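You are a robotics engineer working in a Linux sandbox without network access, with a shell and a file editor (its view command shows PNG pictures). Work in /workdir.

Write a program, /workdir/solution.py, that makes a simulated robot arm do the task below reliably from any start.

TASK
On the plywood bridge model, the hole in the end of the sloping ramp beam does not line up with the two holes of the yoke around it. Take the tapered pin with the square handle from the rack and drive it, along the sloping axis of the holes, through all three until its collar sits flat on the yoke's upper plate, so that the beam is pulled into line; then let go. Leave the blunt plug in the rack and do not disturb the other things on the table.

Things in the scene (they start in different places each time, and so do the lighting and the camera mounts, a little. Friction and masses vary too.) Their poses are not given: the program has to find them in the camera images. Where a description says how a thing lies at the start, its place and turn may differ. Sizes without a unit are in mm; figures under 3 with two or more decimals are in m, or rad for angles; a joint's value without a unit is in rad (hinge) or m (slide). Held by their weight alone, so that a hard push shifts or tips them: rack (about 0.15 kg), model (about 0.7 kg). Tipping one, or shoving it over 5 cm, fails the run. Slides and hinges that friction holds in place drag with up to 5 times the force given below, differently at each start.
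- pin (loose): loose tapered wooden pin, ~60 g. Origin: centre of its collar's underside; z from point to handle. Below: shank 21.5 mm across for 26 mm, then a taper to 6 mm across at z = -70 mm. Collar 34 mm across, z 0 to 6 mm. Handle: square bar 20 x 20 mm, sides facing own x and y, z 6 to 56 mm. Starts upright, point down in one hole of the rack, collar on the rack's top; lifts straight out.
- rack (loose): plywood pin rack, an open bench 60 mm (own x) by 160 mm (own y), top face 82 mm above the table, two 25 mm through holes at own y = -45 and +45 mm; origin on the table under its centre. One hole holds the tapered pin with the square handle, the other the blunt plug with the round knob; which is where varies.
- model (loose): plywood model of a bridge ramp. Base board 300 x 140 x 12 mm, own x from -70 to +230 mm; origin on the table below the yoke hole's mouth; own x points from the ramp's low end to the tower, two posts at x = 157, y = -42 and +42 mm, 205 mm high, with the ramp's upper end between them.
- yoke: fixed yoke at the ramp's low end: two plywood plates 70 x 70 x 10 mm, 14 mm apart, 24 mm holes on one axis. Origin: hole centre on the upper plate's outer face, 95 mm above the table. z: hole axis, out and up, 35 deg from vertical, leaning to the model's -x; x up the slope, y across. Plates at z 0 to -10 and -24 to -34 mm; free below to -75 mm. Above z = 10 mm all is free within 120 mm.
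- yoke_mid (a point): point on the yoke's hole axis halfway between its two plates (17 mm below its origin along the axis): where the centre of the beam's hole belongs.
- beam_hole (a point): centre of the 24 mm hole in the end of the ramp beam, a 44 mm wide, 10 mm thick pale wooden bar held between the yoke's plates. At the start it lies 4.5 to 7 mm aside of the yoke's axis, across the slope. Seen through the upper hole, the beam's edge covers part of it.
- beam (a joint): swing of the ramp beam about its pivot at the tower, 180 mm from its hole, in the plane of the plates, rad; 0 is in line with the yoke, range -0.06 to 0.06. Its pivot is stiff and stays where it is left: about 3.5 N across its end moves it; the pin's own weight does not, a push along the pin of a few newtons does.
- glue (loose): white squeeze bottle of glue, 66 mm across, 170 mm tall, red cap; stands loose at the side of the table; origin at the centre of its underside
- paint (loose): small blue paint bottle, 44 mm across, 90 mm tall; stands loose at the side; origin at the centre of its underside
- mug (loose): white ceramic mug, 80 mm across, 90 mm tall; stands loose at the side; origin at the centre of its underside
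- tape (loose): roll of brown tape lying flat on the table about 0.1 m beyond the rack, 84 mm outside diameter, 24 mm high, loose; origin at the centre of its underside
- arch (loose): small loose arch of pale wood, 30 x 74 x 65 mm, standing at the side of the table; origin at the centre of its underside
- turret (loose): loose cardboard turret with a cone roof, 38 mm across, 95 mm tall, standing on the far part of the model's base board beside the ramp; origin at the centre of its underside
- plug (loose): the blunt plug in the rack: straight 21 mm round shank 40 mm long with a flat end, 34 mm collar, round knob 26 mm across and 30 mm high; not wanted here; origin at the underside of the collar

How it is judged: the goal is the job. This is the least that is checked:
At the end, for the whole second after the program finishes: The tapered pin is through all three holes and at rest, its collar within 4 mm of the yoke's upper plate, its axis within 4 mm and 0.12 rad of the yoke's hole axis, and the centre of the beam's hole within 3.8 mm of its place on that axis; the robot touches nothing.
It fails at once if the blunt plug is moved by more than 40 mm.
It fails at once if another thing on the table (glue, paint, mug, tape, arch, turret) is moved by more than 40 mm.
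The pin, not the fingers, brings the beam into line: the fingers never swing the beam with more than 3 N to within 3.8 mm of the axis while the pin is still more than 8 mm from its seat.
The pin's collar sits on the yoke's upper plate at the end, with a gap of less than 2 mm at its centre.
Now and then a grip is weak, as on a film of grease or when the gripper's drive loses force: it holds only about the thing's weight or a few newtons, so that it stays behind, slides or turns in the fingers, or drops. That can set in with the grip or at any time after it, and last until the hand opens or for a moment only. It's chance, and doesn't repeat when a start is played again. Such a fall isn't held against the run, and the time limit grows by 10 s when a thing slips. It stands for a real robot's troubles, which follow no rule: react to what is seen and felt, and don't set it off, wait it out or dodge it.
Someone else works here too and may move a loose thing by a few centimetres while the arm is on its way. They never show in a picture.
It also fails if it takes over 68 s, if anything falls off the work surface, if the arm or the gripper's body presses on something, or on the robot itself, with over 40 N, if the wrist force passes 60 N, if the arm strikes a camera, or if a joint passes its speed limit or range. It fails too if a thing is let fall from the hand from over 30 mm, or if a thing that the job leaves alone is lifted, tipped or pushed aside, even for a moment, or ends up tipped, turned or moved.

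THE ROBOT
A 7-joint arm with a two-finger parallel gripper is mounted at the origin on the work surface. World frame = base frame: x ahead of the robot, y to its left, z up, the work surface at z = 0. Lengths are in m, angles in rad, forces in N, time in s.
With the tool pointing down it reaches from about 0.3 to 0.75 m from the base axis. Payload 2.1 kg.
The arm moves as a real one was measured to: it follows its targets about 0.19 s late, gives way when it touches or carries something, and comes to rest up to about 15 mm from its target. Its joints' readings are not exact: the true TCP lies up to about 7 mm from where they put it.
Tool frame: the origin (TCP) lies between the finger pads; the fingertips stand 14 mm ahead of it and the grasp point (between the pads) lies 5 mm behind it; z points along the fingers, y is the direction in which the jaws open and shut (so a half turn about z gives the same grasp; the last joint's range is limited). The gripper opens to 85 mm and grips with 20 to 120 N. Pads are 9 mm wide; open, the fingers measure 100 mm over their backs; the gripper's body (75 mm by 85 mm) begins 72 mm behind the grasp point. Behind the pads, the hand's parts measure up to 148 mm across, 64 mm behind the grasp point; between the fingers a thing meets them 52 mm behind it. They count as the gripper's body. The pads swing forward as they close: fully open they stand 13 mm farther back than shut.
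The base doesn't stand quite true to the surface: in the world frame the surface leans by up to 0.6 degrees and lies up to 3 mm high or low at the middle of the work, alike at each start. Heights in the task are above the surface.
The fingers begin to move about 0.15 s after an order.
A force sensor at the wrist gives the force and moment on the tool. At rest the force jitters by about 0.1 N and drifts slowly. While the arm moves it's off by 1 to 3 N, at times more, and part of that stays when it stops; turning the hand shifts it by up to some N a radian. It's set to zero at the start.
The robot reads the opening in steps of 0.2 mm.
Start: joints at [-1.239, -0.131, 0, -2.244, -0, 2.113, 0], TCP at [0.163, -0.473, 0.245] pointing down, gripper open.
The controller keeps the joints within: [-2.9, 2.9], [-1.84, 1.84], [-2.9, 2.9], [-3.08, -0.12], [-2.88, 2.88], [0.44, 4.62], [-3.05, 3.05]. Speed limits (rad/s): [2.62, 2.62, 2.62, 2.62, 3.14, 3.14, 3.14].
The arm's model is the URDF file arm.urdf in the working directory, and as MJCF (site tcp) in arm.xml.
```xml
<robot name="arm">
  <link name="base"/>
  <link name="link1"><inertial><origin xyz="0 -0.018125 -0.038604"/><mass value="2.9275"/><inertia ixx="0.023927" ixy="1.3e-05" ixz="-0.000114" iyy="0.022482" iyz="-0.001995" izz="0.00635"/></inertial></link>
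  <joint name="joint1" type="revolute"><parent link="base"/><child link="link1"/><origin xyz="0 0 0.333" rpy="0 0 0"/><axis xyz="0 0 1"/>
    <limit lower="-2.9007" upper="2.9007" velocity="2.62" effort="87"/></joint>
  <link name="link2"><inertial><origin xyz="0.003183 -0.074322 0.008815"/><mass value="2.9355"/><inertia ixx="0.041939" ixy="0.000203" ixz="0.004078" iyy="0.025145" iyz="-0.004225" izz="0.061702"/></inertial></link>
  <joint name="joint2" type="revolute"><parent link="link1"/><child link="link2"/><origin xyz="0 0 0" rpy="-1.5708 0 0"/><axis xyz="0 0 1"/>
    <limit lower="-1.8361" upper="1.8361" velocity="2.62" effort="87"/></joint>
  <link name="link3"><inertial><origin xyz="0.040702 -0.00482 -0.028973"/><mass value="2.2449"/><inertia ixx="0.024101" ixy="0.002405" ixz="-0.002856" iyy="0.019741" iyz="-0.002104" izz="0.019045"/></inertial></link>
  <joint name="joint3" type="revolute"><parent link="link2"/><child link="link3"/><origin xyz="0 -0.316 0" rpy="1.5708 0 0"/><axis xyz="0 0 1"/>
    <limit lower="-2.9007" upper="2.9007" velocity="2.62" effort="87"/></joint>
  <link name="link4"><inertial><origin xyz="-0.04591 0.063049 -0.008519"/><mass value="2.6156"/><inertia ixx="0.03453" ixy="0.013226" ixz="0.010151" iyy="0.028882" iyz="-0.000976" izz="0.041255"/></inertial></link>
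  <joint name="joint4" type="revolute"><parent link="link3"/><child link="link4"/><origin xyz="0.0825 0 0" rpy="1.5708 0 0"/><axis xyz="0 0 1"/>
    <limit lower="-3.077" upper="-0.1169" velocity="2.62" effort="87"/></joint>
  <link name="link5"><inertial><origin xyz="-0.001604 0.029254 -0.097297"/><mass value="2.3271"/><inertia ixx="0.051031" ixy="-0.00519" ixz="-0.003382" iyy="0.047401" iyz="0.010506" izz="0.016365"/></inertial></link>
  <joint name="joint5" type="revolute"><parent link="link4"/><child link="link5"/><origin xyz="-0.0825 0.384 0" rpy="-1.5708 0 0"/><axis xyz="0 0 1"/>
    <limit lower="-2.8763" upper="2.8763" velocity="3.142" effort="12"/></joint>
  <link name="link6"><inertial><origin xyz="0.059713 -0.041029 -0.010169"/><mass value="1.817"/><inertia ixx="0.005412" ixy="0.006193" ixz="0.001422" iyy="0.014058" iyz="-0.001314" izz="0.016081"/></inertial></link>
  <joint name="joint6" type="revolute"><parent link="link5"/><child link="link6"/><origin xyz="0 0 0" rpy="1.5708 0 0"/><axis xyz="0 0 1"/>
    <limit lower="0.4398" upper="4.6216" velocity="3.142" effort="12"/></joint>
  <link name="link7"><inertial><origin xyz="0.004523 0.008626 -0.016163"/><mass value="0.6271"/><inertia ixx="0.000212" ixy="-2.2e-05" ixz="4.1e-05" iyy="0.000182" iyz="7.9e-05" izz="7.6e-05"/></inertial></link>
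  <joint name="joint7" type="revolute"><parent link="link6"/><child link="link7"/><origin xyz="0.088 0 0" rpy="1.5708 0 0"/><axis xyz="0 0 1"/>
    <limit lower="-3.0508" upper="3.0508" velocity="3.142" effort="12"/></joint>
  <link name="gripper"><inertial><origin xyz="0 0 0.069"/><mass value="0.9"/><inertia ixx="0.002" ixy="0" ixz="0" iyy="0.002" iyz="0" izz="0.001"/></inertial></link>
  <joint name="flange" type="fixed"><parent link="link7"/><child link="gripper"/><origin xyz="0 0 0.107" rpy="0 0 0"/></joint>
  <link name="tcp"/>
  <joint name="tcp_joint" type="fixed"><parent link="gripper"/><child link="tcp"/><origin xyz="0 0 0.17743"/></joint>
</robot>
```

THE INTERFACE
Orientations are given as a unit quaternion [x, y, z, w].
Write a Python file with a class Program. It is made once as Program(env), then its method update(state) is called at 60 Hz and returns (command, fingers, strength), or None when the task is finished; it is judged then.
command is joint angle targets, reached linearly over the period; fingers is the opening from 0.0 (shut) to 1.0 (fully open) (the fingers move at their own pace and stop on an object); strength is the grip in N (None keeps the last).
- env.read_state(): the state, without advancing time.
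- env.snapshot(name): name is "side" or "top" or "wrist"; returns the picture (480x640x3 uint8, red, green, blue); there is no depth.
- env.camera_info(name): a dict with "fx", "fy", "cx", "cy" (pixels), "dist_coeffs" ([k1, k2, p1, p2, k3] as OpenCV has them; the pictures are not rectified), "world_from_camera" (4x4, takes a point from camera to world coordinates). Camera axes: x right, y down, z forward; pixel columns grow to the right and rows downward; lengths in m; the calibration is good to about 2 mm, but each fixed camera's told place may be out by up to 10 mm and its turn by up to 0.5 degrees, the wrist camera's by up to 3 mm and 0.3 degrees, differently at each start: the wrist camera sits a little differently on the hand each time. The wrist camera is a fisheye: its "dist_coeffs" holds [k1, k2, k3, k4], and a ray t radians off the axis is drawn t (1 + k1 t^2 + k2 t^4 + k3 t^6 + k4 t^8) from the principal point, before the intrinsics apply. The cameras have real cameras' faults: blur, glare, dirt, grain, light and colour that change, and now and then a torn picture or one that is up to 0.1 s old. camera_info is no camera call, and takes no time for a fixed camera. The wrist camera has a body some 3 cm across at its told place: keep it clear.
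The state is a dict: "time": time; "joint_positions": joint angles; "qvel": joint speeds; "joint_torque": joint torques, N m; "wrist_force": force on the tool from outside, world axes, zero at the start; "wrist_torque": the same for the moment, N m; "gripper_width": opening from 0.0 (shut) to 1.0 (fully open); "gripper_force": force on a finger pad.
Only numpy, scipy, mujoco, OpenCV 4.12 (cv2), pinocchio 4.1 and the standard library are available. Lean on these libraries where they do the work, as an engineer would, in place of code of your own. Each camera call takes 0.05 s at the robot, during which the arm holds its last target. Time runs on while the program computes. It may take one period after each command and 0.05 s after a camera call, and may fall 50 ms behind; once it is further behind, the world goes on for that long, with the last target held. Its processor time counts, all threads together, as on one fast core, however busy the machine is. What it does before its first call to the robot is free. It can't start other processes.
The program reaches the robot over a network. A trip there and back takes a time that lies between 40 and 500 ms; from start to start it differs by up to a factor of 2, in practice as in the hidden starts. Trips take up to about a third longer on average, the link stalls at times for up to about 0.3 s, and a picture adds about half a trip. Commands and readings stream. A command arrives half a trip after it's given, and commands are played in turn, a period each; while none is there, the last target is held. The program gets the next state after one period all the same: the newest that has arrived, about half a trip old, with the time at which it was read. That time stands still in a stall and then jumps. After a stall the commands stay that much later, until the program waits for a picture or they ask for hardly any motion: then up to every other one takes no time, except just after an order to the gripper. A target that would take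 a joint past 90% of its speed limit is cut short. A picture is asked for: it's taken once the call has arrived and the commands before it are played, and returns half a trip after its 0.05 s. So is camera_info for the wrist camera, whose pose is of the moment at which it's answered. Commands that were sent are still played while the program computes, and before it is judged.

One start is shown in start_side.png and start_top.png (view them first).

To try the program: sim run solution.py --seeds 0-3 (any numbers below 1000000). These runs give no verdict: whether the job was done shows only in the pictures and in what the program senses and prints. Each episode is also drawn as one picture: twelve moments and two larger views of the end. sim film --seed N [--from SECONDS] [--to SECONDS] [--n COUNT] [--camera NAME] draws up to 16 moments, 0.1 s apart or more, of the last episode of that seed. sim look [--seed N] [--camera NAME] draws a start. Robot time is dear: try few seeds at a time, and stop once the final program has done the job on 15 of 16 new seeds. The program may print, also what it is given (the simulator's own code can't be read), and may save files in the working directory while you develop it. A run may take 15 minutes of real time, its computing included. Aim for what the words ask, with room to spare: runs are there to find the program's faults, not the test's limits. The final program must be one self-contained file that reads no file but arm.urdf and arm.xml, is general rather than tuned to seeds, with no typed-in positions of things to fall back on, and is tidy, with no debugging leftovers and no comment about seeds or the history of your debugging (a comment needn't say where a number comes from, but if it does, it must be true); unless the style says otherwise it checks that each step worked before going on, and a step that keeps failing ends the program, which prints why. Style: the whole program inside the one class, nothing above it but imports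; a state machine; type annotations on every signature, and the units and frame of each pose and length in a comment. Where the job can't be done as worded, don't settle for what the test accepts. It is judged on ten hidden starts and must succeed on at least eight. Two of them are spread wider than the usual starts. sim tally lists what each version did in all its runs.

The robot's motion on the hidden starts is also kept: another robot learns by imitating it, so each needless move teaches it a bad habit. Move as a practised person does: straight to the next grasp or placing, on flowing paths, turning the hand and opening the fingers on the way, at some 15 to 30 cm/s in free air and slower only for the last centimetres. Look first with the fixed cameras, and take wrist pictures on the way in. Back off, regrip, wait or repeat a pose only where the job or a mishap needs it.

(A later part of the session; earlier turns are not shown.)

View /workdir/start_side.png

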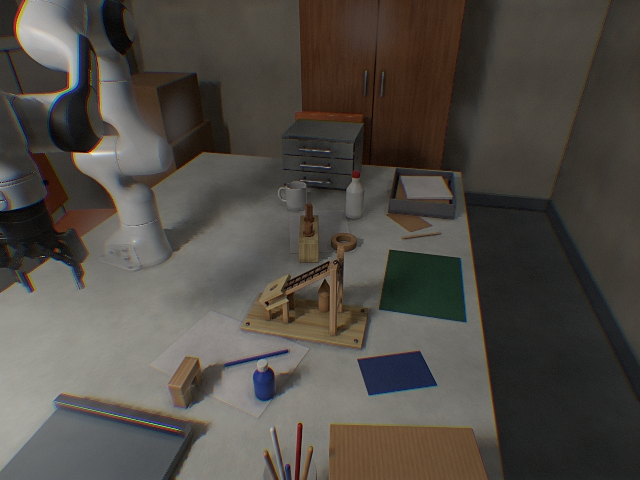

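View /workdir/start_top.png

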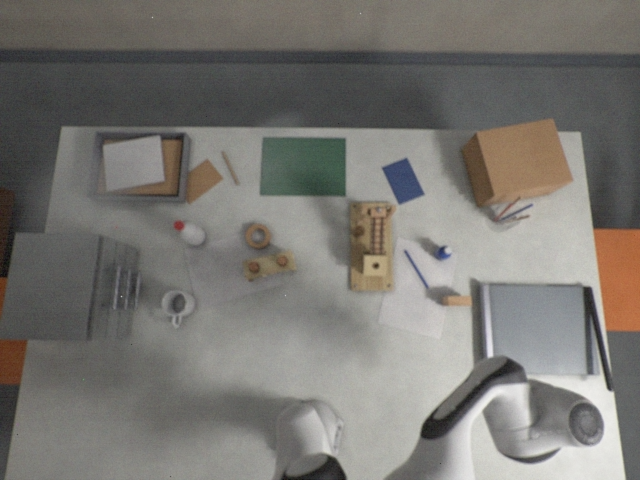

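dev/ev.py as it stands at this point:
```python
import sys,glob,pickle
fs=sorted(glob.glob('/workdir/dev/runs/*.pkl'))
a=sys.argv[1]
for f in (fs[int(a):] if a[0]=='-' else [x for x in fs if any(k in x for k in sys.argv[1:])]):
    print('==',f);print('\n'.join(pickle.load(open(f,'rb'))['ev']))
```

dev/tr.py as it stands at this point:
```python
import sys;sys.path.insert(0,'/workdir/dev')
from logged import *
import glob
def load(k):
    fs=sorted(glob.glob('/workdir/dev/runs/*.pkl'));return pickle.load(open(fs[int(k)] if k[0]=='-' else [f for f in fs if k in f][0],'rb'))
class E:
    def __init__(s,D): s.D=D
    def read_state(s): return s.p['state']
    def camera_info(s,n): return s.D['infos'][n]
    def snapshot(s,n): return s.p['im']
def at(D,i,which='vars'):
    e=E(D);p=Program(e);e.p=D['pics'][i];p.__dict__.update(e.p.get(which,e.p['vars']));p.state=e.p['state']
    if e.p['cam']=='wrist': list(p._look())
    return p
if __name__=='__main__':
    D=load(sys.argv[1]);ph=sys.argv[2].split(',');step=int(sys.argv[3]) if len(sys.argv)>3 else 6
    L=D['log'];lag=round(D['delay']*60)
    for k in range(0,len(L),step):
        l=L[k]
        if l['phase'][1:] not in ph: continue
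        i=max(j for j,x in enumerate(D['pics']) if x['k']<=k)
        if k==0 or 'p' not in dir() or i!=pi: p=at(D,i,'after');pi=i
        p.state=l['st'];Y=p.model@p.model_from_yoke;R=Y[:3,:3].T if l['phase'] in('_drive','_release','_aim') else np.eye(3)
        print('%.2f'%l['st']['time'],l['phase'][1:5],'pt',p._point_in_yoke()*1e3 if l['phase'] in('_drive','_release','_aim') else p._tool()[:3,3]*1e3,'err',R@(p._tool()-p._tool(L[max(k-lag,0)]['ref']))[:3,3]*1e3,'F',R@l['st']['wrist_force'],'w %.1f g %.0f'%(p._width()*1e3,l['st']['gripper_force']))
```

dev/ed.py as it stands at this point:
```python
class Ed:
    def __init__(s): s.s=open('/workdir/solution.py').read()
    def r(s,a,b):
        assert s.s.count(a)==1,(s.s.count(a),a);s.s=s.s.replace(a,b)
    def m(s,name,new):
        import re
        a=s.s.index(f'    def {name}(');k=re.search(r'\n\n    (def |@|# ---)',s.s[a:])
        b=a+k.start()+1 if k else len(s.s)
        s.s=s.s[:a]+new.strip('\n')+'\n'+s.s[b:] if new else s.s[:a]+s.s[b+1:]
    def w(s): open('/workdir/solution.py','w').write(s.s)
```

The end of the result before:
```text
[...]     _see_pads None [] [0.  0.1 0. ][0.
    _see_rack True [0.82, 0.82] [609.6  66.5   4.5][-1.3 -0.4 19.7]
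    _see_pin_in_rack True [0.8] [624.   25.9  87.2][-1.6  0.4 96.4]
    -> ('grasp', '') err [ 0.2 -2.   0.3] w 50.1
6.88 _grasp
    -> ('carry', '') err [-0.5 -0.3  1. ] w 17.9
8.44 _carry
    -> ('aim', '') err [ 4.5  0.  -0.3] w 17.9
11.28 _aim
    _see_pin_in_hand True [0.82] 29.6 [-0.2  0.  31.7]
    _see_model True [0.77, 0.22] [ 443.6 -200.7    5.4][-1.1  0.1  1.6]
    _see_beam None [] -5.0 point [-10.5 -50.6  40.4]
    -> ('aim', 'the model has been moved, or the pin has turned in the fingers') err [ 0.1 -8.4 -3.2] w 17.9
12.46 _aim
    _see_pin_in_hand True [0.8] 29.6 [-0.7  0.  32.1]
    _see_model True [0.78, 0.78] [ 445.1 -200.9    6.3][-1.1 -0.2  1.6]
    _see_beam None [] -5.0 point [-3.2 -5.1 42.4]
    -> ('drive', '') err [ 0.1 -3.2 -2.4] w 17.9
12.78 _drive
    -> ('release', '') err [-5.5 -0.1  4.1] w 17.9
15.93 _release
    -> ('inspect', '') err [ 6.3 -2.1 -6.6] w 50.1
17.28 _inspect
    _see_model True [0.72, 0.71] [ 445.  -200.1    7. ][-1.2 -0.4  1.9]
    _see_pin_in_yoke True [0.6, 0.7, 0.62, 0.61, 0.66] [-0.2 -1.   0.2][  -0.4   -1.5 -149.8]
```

```bash
cd /workdir && python dev/ev.py 021870.10 | tail -18; python dev/tr.py 021870.10 aim,drive,release 5; python dev/tr.py 021870.10 carry 5 | head -20
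```

View /workdir/pics/film_47_19.png

```text
    -> ('grasp', '') err [-0.5 -1.8  2.2] w 50.1
12.28 _grasp
    -> ('carry', '') err [-0.2 -0.2  1.5] w 18.1
13.85 _carry
    -> ('aim', '') err [10.  18.3  1.8] w 18.1
16.65 _aim
    _see_pin_in_hand True [0.73, 0.71, 0.77, 0.75, 0.78] 29.7 [ 0.3  0.  30.6]
    _see_model True [0.77, 0.39] [ 481.3 -171.5    6. ][ -0.8  -0.7 -14.4]
    _see_beam None [] -6.0 point [ 3.5  7.8 39.8]
    -> ('drive', '') err [ 1.3  0.4 -1.3] w 18.1
17.06 _drive
    -> ('release', '') err [-0.9 -2.1  6.5] w 18.1
20.62 _release
    -> ('inspect', '') err [ 4.8 -3.6 -8.2] w 50.1
22.33 _inspect
    _see_model True [0.79, 0.57] [ 490.2 -176.4    6.6][ -1.   -1.3 -13.5]
    _see_pin_in_yoke True [0.66, 0.68, 0.61, 0.62, 0.69] [ 0.1 -0.7  0.7][  -0.2   -0.2 -150.9]
    -> ('done', '') err [ 2.2 -1.1 -1.6] w 50.1
16.70 aim pt [ 1.8 14.6 44.8] err [ 3.  10.2 -1.6] F [-0.9 -1.1 -0.5] w 18.1 g 78
17.37 driv pt [ 3.5  7.8 39.8] err [ 0.1  0.6 -1.7] F [-0.6  0.3 -0.5] w 18.1 g 78
17.44 driv pt [ 3.5  7.8 39.8] err [ 0.2  0.7 -1.7] F [-0.4  0.1 -0.6] w 18.1 g 78
17.53 driv pt [ 3.4  7.7 39.7] err [ 0.1  0.7 -1.8] F [-0.1  0.3 -0.2] w 18.1 g 78
17.62 driv pt [ 3.5  7.1 38. ] err [ 0.2  0.2 -1.7] F [-0.7 -0.3 -0.5] w 18.1 g 78
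17.70 driv pt [ 3.8  5.7 33.4] err [ 0.4 -0.1 -1.7] F [ 0.   0.4 -0.9] w 18.1 g 78
17.78 driv pt [ 2.7  2.9 27.1] err [ 0.  -0.6 -1.6] F [-0.4 -0.1 -0.4] w 18.1 g 78
17.86 driv pt [ 1.   0.  21.1] err [-0.4 -0.5 -0.7] F [-1.3 -0.1 -1.1] w 18.1 g 78
17.95 driv pt [-0.5 -2.4 14.3] err [-0.8 -0.4 -0.8] F [-1.  -0.9 -0.8] w 18.1 g 78
18.03 driv pt [-0.6 -2.9  9. ] err [-0.5 -0.1 -0.3] F [-0.1  0.1 -0.9] w 18.1 g 78
18.12 driv pt [-0.5 -3.   4.8] err [-0.4 -0.1  0.1] F [-0.4 -0.3 -1.3] w 18.1 g 78
18.19 driv pt [-0.4 -3.2  1.5] err [-0.3 -0.2  0.7] F [-0.3 -0.  -0.8] w 18.1 g 78
18.27 driv pt [-0.4 -3.3 -1.9] err [-0.3 -0.2  0.8] F [-0.8 -0.3 -0.6] w 18.1 g 78
18.37 driv pt [-0.3 -3.4 -5.6] err [-0.3 -0.3  0.4] F [-0.2 -0.2 -0.9] w 18.1 g 78
18.45 driv pt [-0.4 -3.4 -9. ] err [-0.3 -0.3  0.4] F [-0.4  0.2 -0.9] w 18.1 g 78
18.53 driv pt [ -0.4  -3.4 -12.4] err [-0.3 -0.4  0.3] F [-0.6 -0.5 -0.4] w 18.1 g 78
18.61 driv pt [ -0.4  -3.4 -15.5] err [-0.3 -0.4  0.6] F [ 0.  -0.5 -0.7] w 18.1 g 78
18.70 driv pt [ -0.4  -3.4 -19.5] err [-0.3 -0.3  0.2] F [-0.3 -0.2 -0.2] w 18.1 g 78
18.78 driv pt [ -0.4  -3.1 -23.5] err [-0.3 -0.3  0.2] F [-1.1  0.1 -0.6] w 18.1 g 78
18.87 driv pt [ -0.4  -2.7 -27.8] err [-0.4 -0.2  0.3] F [-0.6  0.4 -0.5] w 18.1 g 78
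18.95 driv pt [ -0.6  -2.1 -31.8] err [-0.5 -0.2  0.4] F [-1.   0.1 -0.1] w 18.1 g 78
19.03 driv pt [ -1.3  -1.5 -35.6] err [-1.1  0.1  0.5] F [ 0.1  0.1 -1.3] w 18.1 g 78
19.12 driv pt [ -3.6  -1.  -39.1] err [-2.9  0.2  0.5] F [0.8 0.9 0.6] w 18.1 g 78
19.19 driv pt [ -3.6  -0.8 -41.8] err [-2.9  0.1  1.3] F [2.2 2.6 6.3] w 18.1 g 79
19.28 driv pt [ -3.4  -0.5 -44.5] err [-2.5  0.4  2. ] F [2.1 1.7 3.9] w 18.1 g 79
19.37 driv pt [ -3.4  -0.3 -47.4] err [-2.4  0.5  2.4] F [2.2 1.7 4.8] w 18.1 g 79
19.45 driv pt [ -3.3  -0.2 -50.7] err [-2.4  0.6  2.4] F [2.3 1.6 5.1] w 18.1 g 79
19.53 driv pt [ -3.2  -0.2 -54.2] err [-2.4  0.7  2.3] F [2.4 1.9 4.1] w 18.1 g 79
19.62 driv pt [ -3.2  -0.1 -57.7] err [-2.4  0.7  2.1] F [3.1 1.9 3.9] w 18.1 g 79
19.69 driv pt [ -3.4   0.  -61. ] err [-2.5  0.8  2.2] F [3.5 1.8 3.1] w 18.1 g 79
19.77 driv pt [ -3.4   0.1 -64.3] err [-2.6  0.8  1.9] F [4.2 1.2 3.5] w 18.1 g 79
19.87 driv pt [ -3.4   0.2 -67.2] err [-2.6  0.8  1.5] F [4.6 0.9 3.4] w 18.1 g 79
19.95 driv pt [ -3.4   0.3 -69.2] err [-2.6  0.9  1.3] F [4.6 1.3 3.4] w 18.1 g 79
20.01 driv pt [ -2.7   0.2 -70.1] err [-1.9  0.8  1.9] F [ 4.4  0.9 13.5] w 18.1 g 79
20.12 driv pt [ -1.3  -1.  -71.1] err [-0.5 -0.3  2. ] F [ 5.   2.6 19.1] w 18.1 g 81
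20.20 driv pt [ -0.3  -1.7 -71.8] err [ 0.4 -0.9  2.3] F [ 5.8  2.5 19.6] w 18.1 g 81
20.28 driv pt [  0.5  -2.1 -72.4] err [ 1.2 -1.3  2.7] F [ 5.7  2.3 21.3] w 18.1 g 81
20.37 driv pt [  1.1  -2.4 -72.8] err [ 1.7 -1.5  2.9] F [ 6.5  2.6 24. ] w 18.1 g 81
20.45 driv pt [  1.7  -2.7 -73.3] err [ 2.3 -1.8  3.2] F [ 7.8  2.7 26.7] w 18.1 g 82
20.53 driv pt [  2.3  -3.  -73.7] err [ 2.9 -2.1  3.4] F [ 8.5  2.8 28.9] w 18.1 g 82
20.62 rele pt [  2.9  -3.3 -74.2] err [ 3.5 -2.3  3.6] F [ 9.3  3.2 31.2] w 18.1 g 82
20.70 rele pt [  3.5  -3.6 -74.7] err [ 4.1 -2.6  3.8] F [10.1  2.8 33.4] w 18.1 g 83
20.77 rele pt [  3.9  -3.8 -75. ] err [ 4.6 -2.8  4.1] F [10.9  3.1 35.2] w 18.1 g 83
20.87 rele pt [  4.4  -4.1 -75.4] err [ 1.6 -0.7 -1.2] F [11.9  3.2 37.7] w 18.1 g 83
20.94 rele pt [  5.   -4.3 -75.7] err [ 2.2 -0.9 -1.5] F [ 8.8  2.6 27.2] w 18.1 g 82
21.02 rele pt [  5.3  -4.3 -75.7] err [ 2.5 -0.9 -1.5] F [ 5.2  2.2 21.1] w 18.1 g 81
21.11 rele pt [  5.8  -4.  -75.4] err [ 3.  -0.6 -1.2] F [ 0.1 -0.4 -1.3] w 18.1 g 78
21.20 rele pt [  6.1  -4.1 -75.1] err [ 3.2 -0.7 -0.9] F [0.  0.1 0.1] w 21.6 g 0
21.27 rele pt [  6.4  -4.4 -74.9] err [ 3.4 -0.9 -0.7] F [-0.2  0.1 -0. ] w 32.7 g 0
21.37 rele pt [  6.6  -4.6 -74.7] err [ 3.6 -1.1 -0.5] F [ 0.   0.1 -0. ] w 46.4 g 0
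21.45 rele pt [  6.7  -4.7 -74.7] err [ 3.7 -1.2 -0.5] F [-0.  -0.1 -0.2] w 50.1 g 0
21.53 rele pt [  6.7  -4.7 -74.7] err [ 3.7 -1.2 -0.5] F [ 0.1  0.  -0.4] w 50.1 g 0
21.62 rele pt [  6.5  -4.7 -74.5] err [ 3.5 -1.2 -0.7] F [ 0.   0.1 -0.7] w 50.1 g 0
21.70 rele pt [  5.9  -4.5 -73.2] err [ 2.7 -0.9 -1.6] F [ 0.1  0.2 -1. ] w 50.1 g 0
21.78 rele pt [  4.7  -4.4 -69.8] err [ 1.4 -0.4 -2.8] F [-0.6 -0.5 -0.8] w 50.1 g 0
21.86 rele pt [  3.8  -4.2 -65.2] err [ 0.5 -0.2 -4.3] F [ 0.3 -0.5 -1.1] w 50.1 g 0
21.93 rele pt [  3.2  -4.3 -60. ] err [ 0.2 -0.3 -5.6] F [ 0.4 -0.8 -0.3] w 50.1 g 0
22.03 rele pt [  2.7  -5.  -52.3] err [-0.1 -0.8 -4.9] F [0.1 0.  0.5] w 50.1 g 0
22.12 rele pt [  2.4  -5.7 -45.2] err [-0.2 -1.4 -5.3] F [-0.3 -0.1 -1.3] w 50.1 g 0
22.18 rele pt [  2.4  -6.  -39. ] err [-0.2 -1.6 -7.5] F [ 0.5 -0.7 -0.9] w 50.1 g 0
22.27 rele pt [  2.3  -6.2 -29.7] err [-0.3 -1.8 -6.9] F [-0.5  0.6 -0.4] w 50.1 g 0
8.74 carr pt [410.1 236.6 110. ] err [-0.2 -0.2  1.4] F [-0.2  0.1 -0.7] w 18.1 g 78
8.82 carr pt [410.1 236.5 110. ] err [-0.2 -0.2  1.4] F [-0.1 -0.2 -0.9] w 18.1 g 78
8.91 carr pt [410.1 236.5 110. ] err [-0.2 -0.2  1.4] F [-0.2  0.1 -1.1] w 18.8 g 42
8.99 carr pt [410.1 236.5 110. ] err [-0.2 -0.2  1.4] F [-0.1  0.1 -1. ] w 19.7 g 10
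9.07 carr pt [410.1 236.5 110. ] err [-0.2 -0.2  1.3] F [-0.2 -0.  -1.1] w 19.7 g 9
9.16 carr pt [410.3 236.7 110.7] err [-0.  -0.1  0.7] F [-0.1  0.1 -1.5] w 19.7 g 9
9.24 carr pt [410.9 236.6 114.2] err [ 0.5 -0.2  0.4] F [-1.  -0.1 -1.5] w 19.7 g 9
9.32 carr pt [411.4 236.6 121.1] err [ 0.9 -0.3  0.4] F [-1.   0.6 -1.8] w 19.7 g 9
9.41 carr pt [411.5 236.7 130.7] err [ 0.9 -0.2  0.5] F [ 0.2  0.4 -1.7] w 19.7 g 8
9.49 carr pt [411.7 237.  142.7] err [0.9 0.1 0.7] F [ 0.   0.7 -1.8] w 19.7 g 6
9.57 carr pt [412.  237.4 156.9] err [1.1 0.4 1.1] F [-0.2 -0.3 -1.2] w 19.5 g 4
9.66 carr pt [412.8 237.7 173.7] err [1.7 0.6 1.8] F [ 0.4  0.6 -0.9] w 1.9 g 0
9.74 carr pt [413.5 237.8 192.2] err [2.3 0.7 2.4] F [0.1 0.3 0.5] w 0.0 g 0
13.87 carr pt [409.9 236.9 109.2] err [-0.2 -0.2  1.4] F [-0.6 -0.1 -1. ] w 18.1 g 78
13.95 carr pt [409.9 236.9 109.1] err [-0.3 -0.2  1.4] F [-0.3  0.4 -1. ] w 18.1 g 78
14.03 carr pt [409.9 236.9 109.1] err [-0.3 -0.2  1.4] F [-0.4  0.3 -0.7] w 18.1 g 78
14.12 carr pt [409.9 236.9 109.1] err [-0.3 -0.2  1.4] F [-0.1  0.2 -0.7] w 18.1 g 78
14.19 carr pt [409.9 236.9 109.1] err [-0.3 -0.2  1.3] F [-0.1  0.2 -0.9] w 18.1 g 78
14.28 carr pt [410.  237.  109.6] err [-0.1 -0.1  0.8] F [ 0.2  0.4 -1.6] w 18.1 g 78
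14.37 carr pt [410.6 237.  112.4] err [ 0.3 -0.1  0.4] F [-0.5 -0.4 -1.6] w 18.1 g 78
```

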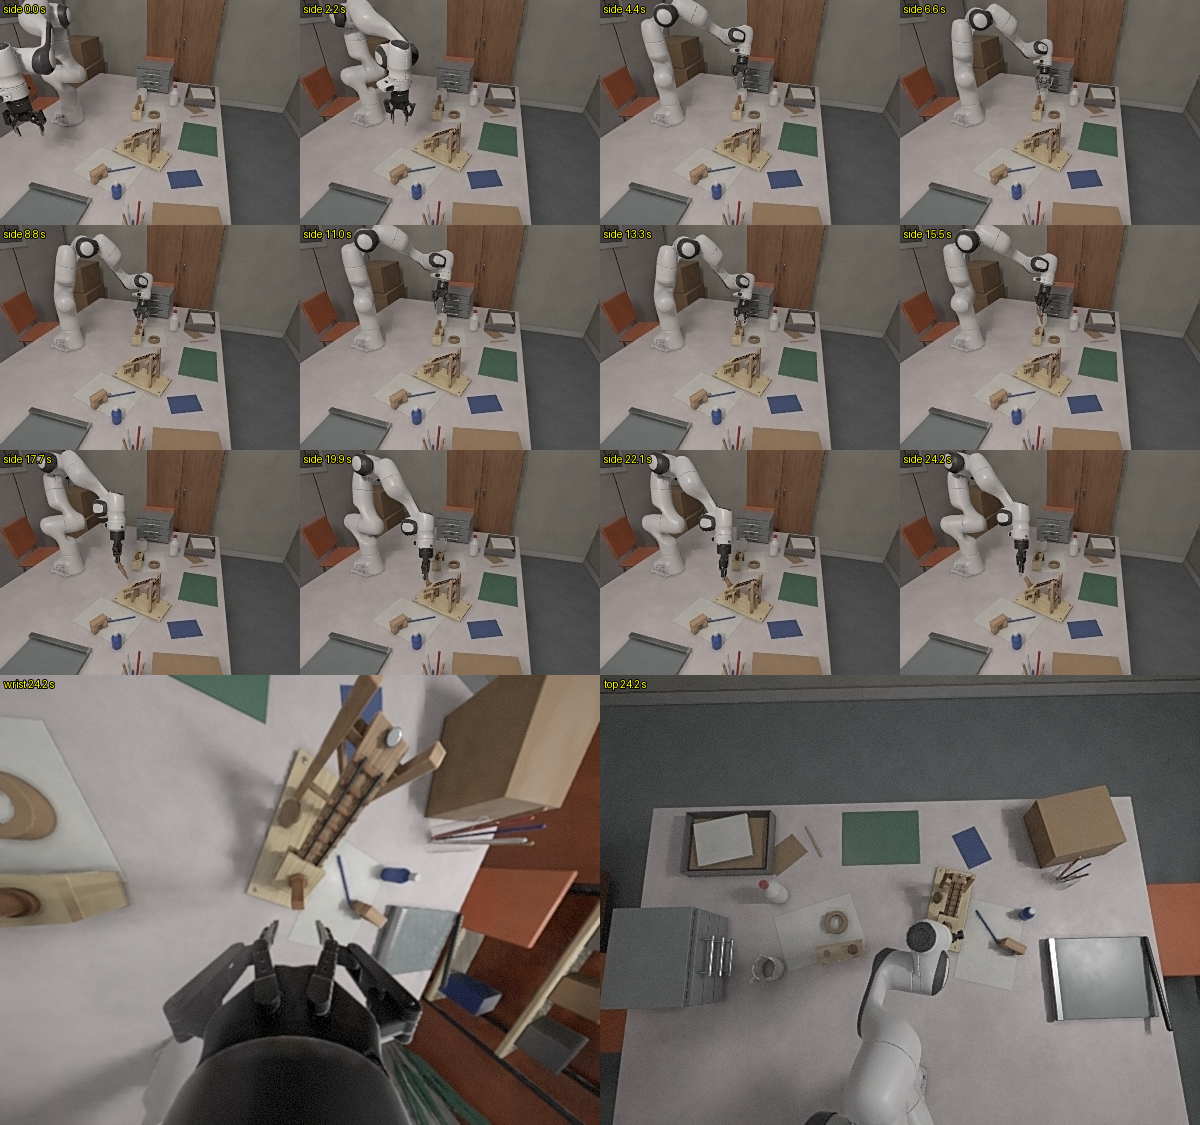

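```bash
cd /workdir && cat > dev/seat.py <<'E'
from tr import *
for f in sorted(glob.glob('/workdir/dev/runs/*.pkl'))[5:]:
    D=pickle.load(open(f,'rb'));L=D['log']
    ks=[k for k,l in enumerate(L) if l['phase']=='_drive']
    if not ks: continue
    k1=ks[-1];k0=k1
    while L[k0-1]['phase']=='_drive': k0-=1
    i=max(j for j,x in enumerate(D['pics']) if x['k']<=k0);p=at(D,i,'after');Y=p._yoke()
    rest=D['pics'][i]['state']['wrist_force'];push=steady=drag=0;deep=-1;low=0;out='none';pk=0
    for k in range(k0,min(k1+25,len(L))):
        p.state=L[k]['st'];pt=p._point_in_yoke();t=p.state['time']
        if pt[2]<-.03: low=min(low,pt[0])
        depth=-pt[2]-.7*(pt[0]-low)*(pt[2]<-.03)
        if depth>deep+.0006: deep,since=depth,t
        push+=.35*((p.state['wrist_force']-rest)@Y[:3,2]-push);steady+=.08*(push-steady);pk=max(pk,push)
        if depth<.058: drag=steady
        if out=='none' and push>drag+np.interp(depth,(.06,.065),(25,4),left=np.inf) and t>since+.15: out='dk %d depth %.1f push %.1f drag %.1f low %.1f'%(k-k1,depth*1e3,push,drag,low*1e3)
    print(f[-13:-4],out,'| deepest %.1f peak %.0f'%(deep*1e3,pk))
E
python dev/seat.py
```

```text
020627.20 dk -9 depth 68.3 push 12.1 drag 4.6 low -2.1 | deepest 68.0 peak 17
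020627.35 dk -2 depth 72.0 push 8.2 drag 4.0 low -7.0 | deepest 71.8 peak 11
020627.82 dk -4 depth 69.8 push 19.1 drag 5.5 low -3.3 | deepest 69.3 peak 23
020631.23 none | deepest 16.2 peak 13
020650.00 dk -2 depth 67.1 push 15.7 drag 4.0 low -4.7 | deepest 67.3 peak 20
020845.51 dk 1 depth 68.3 push 8.0 drag 3.7 low -3.6 | deepest 68.2 peak 12
021104.17 dk -10 depth 69.5 push 14.4 drag 4.4 low -3.1 | deepest 69.5 peak 21
021126.93 dk 1 depth 70.4 push 8.4 drag 3.6 low -4.7 | deepest 70.3 peak 12
021127.95 dk 1 depth 66.4 push 9.7 drag 3.4 low -1.9 | deepest 66.1 peak 14
021128.26 dk 1 depth 68.7 push 11.2 drag 4.1 low -3.6 | deepest 68.7 peak 14
021131.36 dk -6 depth 68.4 push 18.5 drag 3.5 low -0.5 | deepest 68.6 peak 22
021152.63 dk -1 depth 69.4 push 11.0 drag 5.1 low -3.4 | deepest 69.5 peak 16
021222.98 none | deepest 69.3 peak 7
021256.16 dk -7 depth 62.2 push 25.6 drag 2.7 low -0.1 | deepest 62.0 peak 35
021688.35 none | deepest 68.6 peak 7
021858.07 dk 3 depth 69.8 push 8.7 drag 4.1 low -3.4 | deepest 69.9 peak 10
021870.10 dk -27 depth 69.3 push 19.6 drag 4.6 low -3.9 | deepest 69.4 peak 38
```

```bash
cd /workdir && python - <<'E'
import sys;sys.path.insert(0,'dev')
from ed import *
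e=Ed()
e.m('_drive','''
    def _drive(self) -> Steps:
        """Brings the point into the hole and pushes the pin on until its collar meets the plate.

        A push along the sloping axis alone would slide the model over the table, so the pin also
        bears down the slope, which turns the whole force toward the vertical."""
        yoke = self._yoke()
        rest = self.state["wrist_force"].copy()
        wanted = deepest = -self._point_in_yoke()[2]  # m, depth of the point below the plate's face
        path = self._axis_path(wanted)
        speed, since = 0.0, self.state["time"]  # m/s along the axis; s, when the pin last advanced
        push = steady = drag = 0.0  # N along the axis: lightly smoothed, heavily smoothed, and that of the beam
        lowest = 0.0  # m along the yoke's x, where the pin lies against the hole's lower side
        while True:
            point = self._point_in_yoke()
            depth = -point[2]
            if depth > 0.03:  # a model that slides away lets the pin drift up the slope without going in
                lowest = min(lowest, point[0])
                depth -= np.tan(self.SLOPE) * (point[0] - lowest)
            if depth > deepest + 0.0006:
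                deepest, since = depth, self.state["time"]
            push += 0.35 * (float((self.state["wrist_force"] - rest) @ yoke[:3, 2]) - push)
            steady += 0.08 * (push - steady)
            if depth < 0.058:
                drag = steady

            if depth < 0.024 and (push > (4.5 if depth > -0.008 else 8.0) or not self._holding()):
                yield from self._relax()
                yield from self._back_off(depth + self.SIGHT_GAP, 0.12)
                return "aim", "the pin's point did not go in"
            firm = push > drag + np.interp(depth, *self.SEAT_PUSH, left=np.inf)
            self.felt_seat = firm and self.state["time"] > since + 0.15
            if self.felt_seat:
                return "release", ""
            if depth > 0.04 and (not self._holding() or point[0] < -0.014):
                return "release", "the pin slipped in the fingers"
            if push > self.MAX_PUSH or wanted > path.x[-1]:
                return "release", "the pin stopped short of its seat"

            pace = np.interp(min(wanted, depth + 0.025), *self.PACE)  # brisker while the pin is held back
            gain = float(np.clip((pace - speed) / 0.08, -0.4, 0.4))  # m/s^2
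            speed += gain * self.PERIOD
            wanted += speed * self.PERIOD
            bearing = np.interp(wanted, *self.BEARING) + 0.25 * max(steady - 5.0, 0.0)
            self._servo(path(wanted), path(wanted, 1) * speed, path(wanted, 2) * speed ** 2 + path(wanted, 1) * gain,
                        -bearing * yoke[:3, 0], self._apply(yoke, np.array([0, 0, -0.012])))
            yield
''')
e.r("""    # Push (N) at which a standstill counts as the seat, over the same depth (m).
    SEAT_PUSH = ((0.060, 0.065), (30.0, 5.0))""","""    # Push beyond the beam's drag (N) at which a standstill counts as the seat, over the same depth (m).
    SEAT_PUSH = ((0.060, 0.065), (22.0, 3.5))""")
e.r("(0, -np.radians(35), 0))","(0, -self.SLOPE, 0))")
e.r("    BEAM_LENGTH = 0.180","    SLOPE = np.radians(35)  # rad from the vertical to the yoke's axis\n    BEAM_LENGTH = 0.180")
e.w()
E
echo late > dev/mode; sim run dev/fault.py --seeds 21-22; python dev/ev.py -1 | grep -v pads| head -50;python dev/ev.py -2 | grep -v pads| head -50
```

```text
seed 21: ran (25.46 s, 1.43 s of it while the program computed)
  peaks (forces smoothed over 0.04 s; joint_speed as a share of its limit): {'wrist_N': 10.09, 'joint_speed': 0.33}
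  printed:
    jog ('rack', 'pin', 'plug') 0.025 248
    8.4 s: the fingers did not close on the handle
    9.5 s: the pin has been moved
    jog ('model',) 0.025 184
    18.1 s: the pin's point did not go in
    The pin is seated.
    log 021963.09 delay 0.33
seed 22: ran (24.07 s, 1.52 s of it while the program computed)
  peaks (forces smoothed over 0.04 s; joint_speed as a share of its limit): {'wrist_N': 12.89, 'joint_speed': 0.37}
  printed:
    jog ('rack', 'pin', 'plug') 0.025 287
    8.2 s: the fingers did not close on the handle
    9.3 s: the pin has been moved
    jog ('model',) 0.025 95
    16.8 s: the pin's point did not go in
    The pin is seated.
    log 021966.60 delay 0.26
seed 21 drawn, picture: /workdir/pics/film_49_21.png
seed 22 drawn, picture: /workdir/pics/film_49_22.png
2 run
== /workdir/dev/runs/021966.60.pkl
0.00 _survey
    -> ('find_in_rack', '') err [0. 0. 0.] w 85.1
0.00 _find_in_rack
    _see_rack True [0.79, 0.55] [498.6  21.9   3.4][-1.3 -0.4 21.9]
    _see_model True [0.75, 0.42] [ 493.  -162.4    3.9][-0.3 -0.7  5.9]
    _see_pin_in_rack True [0.78] [481.1  65.4  84.3][-1.3 -0.3 23.6]
    -> ('line_up', '') err [ 1.  -0.5 -0.8] w 50.1
3.95 _line_up
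    _see_rack True [0.82, 0.77] [494.8  27.6   1.5][-1.1  0.1 22.3]
    _see_pin_in_rack True [0.83] [477.6  70.8  82.8][-0.8  0.  23.6]
    -> ('grasp', '') err [ 1.6 -2.5  3.2] w 50.1
5.66 _grasp
    -> ('line_up', 'the fingers did not close on the handle') err [ 1.3 -0.5  1.8] w 30.1
8.23 _line_up
    _see_rack True [0.62, 0.2] [496.8  26.7   3.3][-0.9 -0.2 22. ]
    _see_pin_in_rack True [0.63] [478.5  69.1  84.8][-0.8  0.  29. ]
    -> ('line_up', 'the pin has been moved') err [ 2.9 -0.5 -2.7] w 50.1
9.32 _line_up
    _see_rack True [0.69, 0.69] [497.7  26.9   3.1][-0.8 -0.4 22.1]
    _see_pin_in_rack True [0.65] [478.9  69.   84.6][-0.7 -0.2 24.4]
    -> ('grasp', '') err [ 1.4 -1.4 -0.1] w 50.1
10.40 _grasp
    -> ('carry', '') err [-0.1 -0.8  2.4] w 18.6
11.98 _carry
    -> ('aim', '') err [ 3.7  6.7 -0.7] w 18.6
14.22 _aim
    _see_pin_in_hand True [0.6, 0.5, 0.49, 0.56, 0.62] 29.8 [ 0.4 -0.  31.9]
    _see_model True [0.78, 0.78] [ 486.7 -161.2    4.5][-1.1 -0.5  6.4]
    _see_beam None [] -4.5 point [ 3.3 -5.  39.8]
    -> ('drive', '') err [ 0.6 -0.8 -1.8] w 18.6
14.57 _drive
    -> ('aim', "the pin's point did not go in") err [ 5.  -1.  -6.2] w 18.6
16.79 _aim
    _see_pin_in_hand True [0.62, 0.39, 0.46, 0.3, 0.64] 29.8 [ 0.1 -0.  32. ]
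    _see_model True [0.67, 0.2] [ 496.1 -162.3    5.4][-1.3 -0.6  6.3]
    _see_beam None [] -4.5 point [-8.6 19.4 46.3]
    -> ('drive', '') err [ 2.1 -1.3 -2.5] w 18.6
17.16 _drive
    -> ('release', '') err [-7.3 -1.2  4.4] w 18.6
20.60 _release
    -> ('inspect', '') err [ 14.4  -0.4 -16.7] w 50.1
22.07 _inspect
    _see_model True [0.79, 0.79] [ 495.3 -161.     4.6][-1.1 -0.9  6.4]
    _see_pin_in_yoke True [0.72, 0.68, 0.62, 0.67, 0.64] [-0.1 -0.7  0.7][   0.4   -0.9 -137. ]
    -> ('done', '') err [ 3.2 -1.3 -2.7] w 50.1
== /workdir/dev/runs/021963.09.pkl
0.00 _survey
    -> ('find_in_rack', '') err [0. 0. 0.] w 85.1
0.00 _find_in_rack
    _see_rack True [0.83, 0.25] [ 621.2 -100.8    3.4][ -0.7  -0.5 -34.5]
    _see_model True [0.64, 0.41] [482.7 201.4  -4.3][ -1.   -0.4 -13.6]
    _see_pin_in_rack True [0.71] [ 595.5 -136.7   85.8][-1.1 -0.4  1.3]
    -> ('line_up', '') err [ 0.1 -1.3  0. ] w 50.1
4.09 _line_up
    _see_rack True [0.83, 0.83] [ 618.  -101.3    2.4][ -1.2  -0.5 -34.2]
    _see_pin_in_rack True [0.81] [ 592.4 -136.7   85. ][-1.2 -0.4 -1.7]
    -> ('grasp', '') err [ 2.1 -1.2 -1.2] w 50.1
5.61 _grasp
    -> ('line_up', 'the fingers did not close on the handle') err [-0.  -0.5  0.9] w 29.5
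8.39 _line_up
    _see_rack True [0.88, 0.17] [ 617.5 -101.5    2. ][ -1.3  -0.7 -34.1]
    _see_pin_in_rack True [0.77] [ 591.7 -136.8   84.6][-1.4 -0.1  1.4]
    -> ('line_up', 'the pin has been moved') err [ 2.5 -0.3 -1.4] w 50.1
9.50 _line_up
    _see_rack True [0.81, 0.81] [ 618.  -101.3    2.6][ -1.3  -0.7 -34.1]
    _see_pin_in_rack True [0.83] [ 592.4 -136.8   85.2][-1.2 -0.4 -0.5]
    -> ('grasp', '') err [ 0.8 -1.6 -0.2] w 50.1
10.61 _grasp
    -> ('carry', '') err [ 0.1 -1.   1.3] w 17.2
12.25 _carry
    -> ('aim', '') err [11.7 -9.   4. ] w 17.2
15.13 _aim
    _see_pin_in_hand True [0.88, 0.84, 0.49, 0.51, 0.85] 29.7 [-5.  -0.  32.6]
    _see_model True [0.7, 0.25] [486.9 213.9   4. ][ -0.7  -1.1 -13.4]
    _see_beam None [] -5.5 point [ -8.2 -10.8  34.7]
    -> ('drive', '') err [ 1.8 -0.1 -1.5] w 17.2
15.56 _drive
    -> ('aim', "the pin's point did not go in") err [ 7.4 -0.5 -8.5] w 17.2
18.05 _aim
    _see_pin_in_hand True [0.91] 29.7 [-5.1 -0.  32.7]
    _see_model True [0.74, 0.23] [498.6 218.3   4.7][ -0.6  -1.3 -15. ]
    _see_beam None [] -5.0 point [-26.5 -19.3  61.2]
    -> ('drive', '') err [ 2.4  0.2 -1.9] w 17.2
18.47 _drive
    -> ('release', '') err [-7.9  0.7  3.2] w 17.2
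22.05 _release
    -> ('inspect', '') err [ 10.6  -1.5 -11.4] w 50.1
23.48 _inspect
    _see_model True [0.75, 0.76] [497.6 217.8   4. ][ -0.7  -1.2 -14.9]
    _see_pin_in_yoke True [0.87] [-0.6 -1.  -0.2][ -1.9   0.2 148.4]
    -> ('done', '') err [ 3.4  0.4 -1.8] w 50.1
== /workdir/dev/runs/021966.60.pkl
0.00 _survey
    -> ('find_in_rack', '') err [0. 0. 0.] w 85.1
0.00 _find_in_rack
```

```bash
cd /workdir && cat > dev/weak.py <<'E'
from tr import *
for f in sorted(glob.glob('/workdir/dev/runs/*.pkl'))[int(sys.argv[1]):]:
    D=pickle.load(open(f,'rb'));L=D['log'];s='';prev='';w=False
    for l in L:
        st=l['st']
        if l['phase']=='_carry' and prev!='_carry': s+=' | carry %.1f g%.0f'%(st['time'],st['gripper_force'])
        weak=l['phase'] in('_carry','_aim','_drive') and l['f']==0 and st['gripper_force']<30 and st['gripper_width']>.15
        if weak and not w: s+=' weak %s %.2f'%(l['phase'],st['time'])
        if w and not weak: s+='-%.2f'%st['time']
        w=weak;prev=l['phase']
    print(f[-13:-4],s)
E
python dev/weak.py 0
```

```text
020112.37  | carry 7.1 g78
020320.99  | carry 6.3 g78
020321.71  | carry 6.7 g78
020324.35  | carry 7.0 g78 weak _carry 7.64-7.72
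020346.55  | carry 7.8 g78
020627.20  | carry 6.8 g78
020627.35  | carry 6.8 g78 weak _carry 7.11-7.33
020627.82  | carry 7.4 g78
020631.23  | carry 7.7 g78
020650.00  | carry 6.7 g78
020845.51  | carry 7.7 g78
021104.17  | carry 7.7 g78
021126.93  | carry 6.4 g78
021127.95  | carry 6.9 g78
021128.26  | carry 7.5 g78
021131.36  | carry 7.8 g78 weak _carry 9.16-9.60
021152.63  | carry 8.1 g77
021222.98  | carry 6.9 g78 weak _carry 7.47-7.68 | carry 12.2 g78
021256.16  | carry 7.8 g78 weak _carry 8.72-9.62
021279.63  | carry 7.4 g78 weak _carry 9.03-9.28
021280.17  | carry 6.1 g79 weak _carry 8.21-8.44
021285.26  | carry 7.5 g78 weak _carry 9.17-9.42
021684.26  | carry 7.5 g78 weak _carry 9.15-9.40
021688.35  | carry 6.1 g79 weak _carry 8.11-8.34 | carry 15.0 g72
021858.07  | carry 8.4 g78
021870.10  | carry 8.7 g78 weak _carry 8.93-9.62 | carry 13.8 g78
021963.09  | carry 12.2 g78
021966.60  | carry 12.0 g77
```

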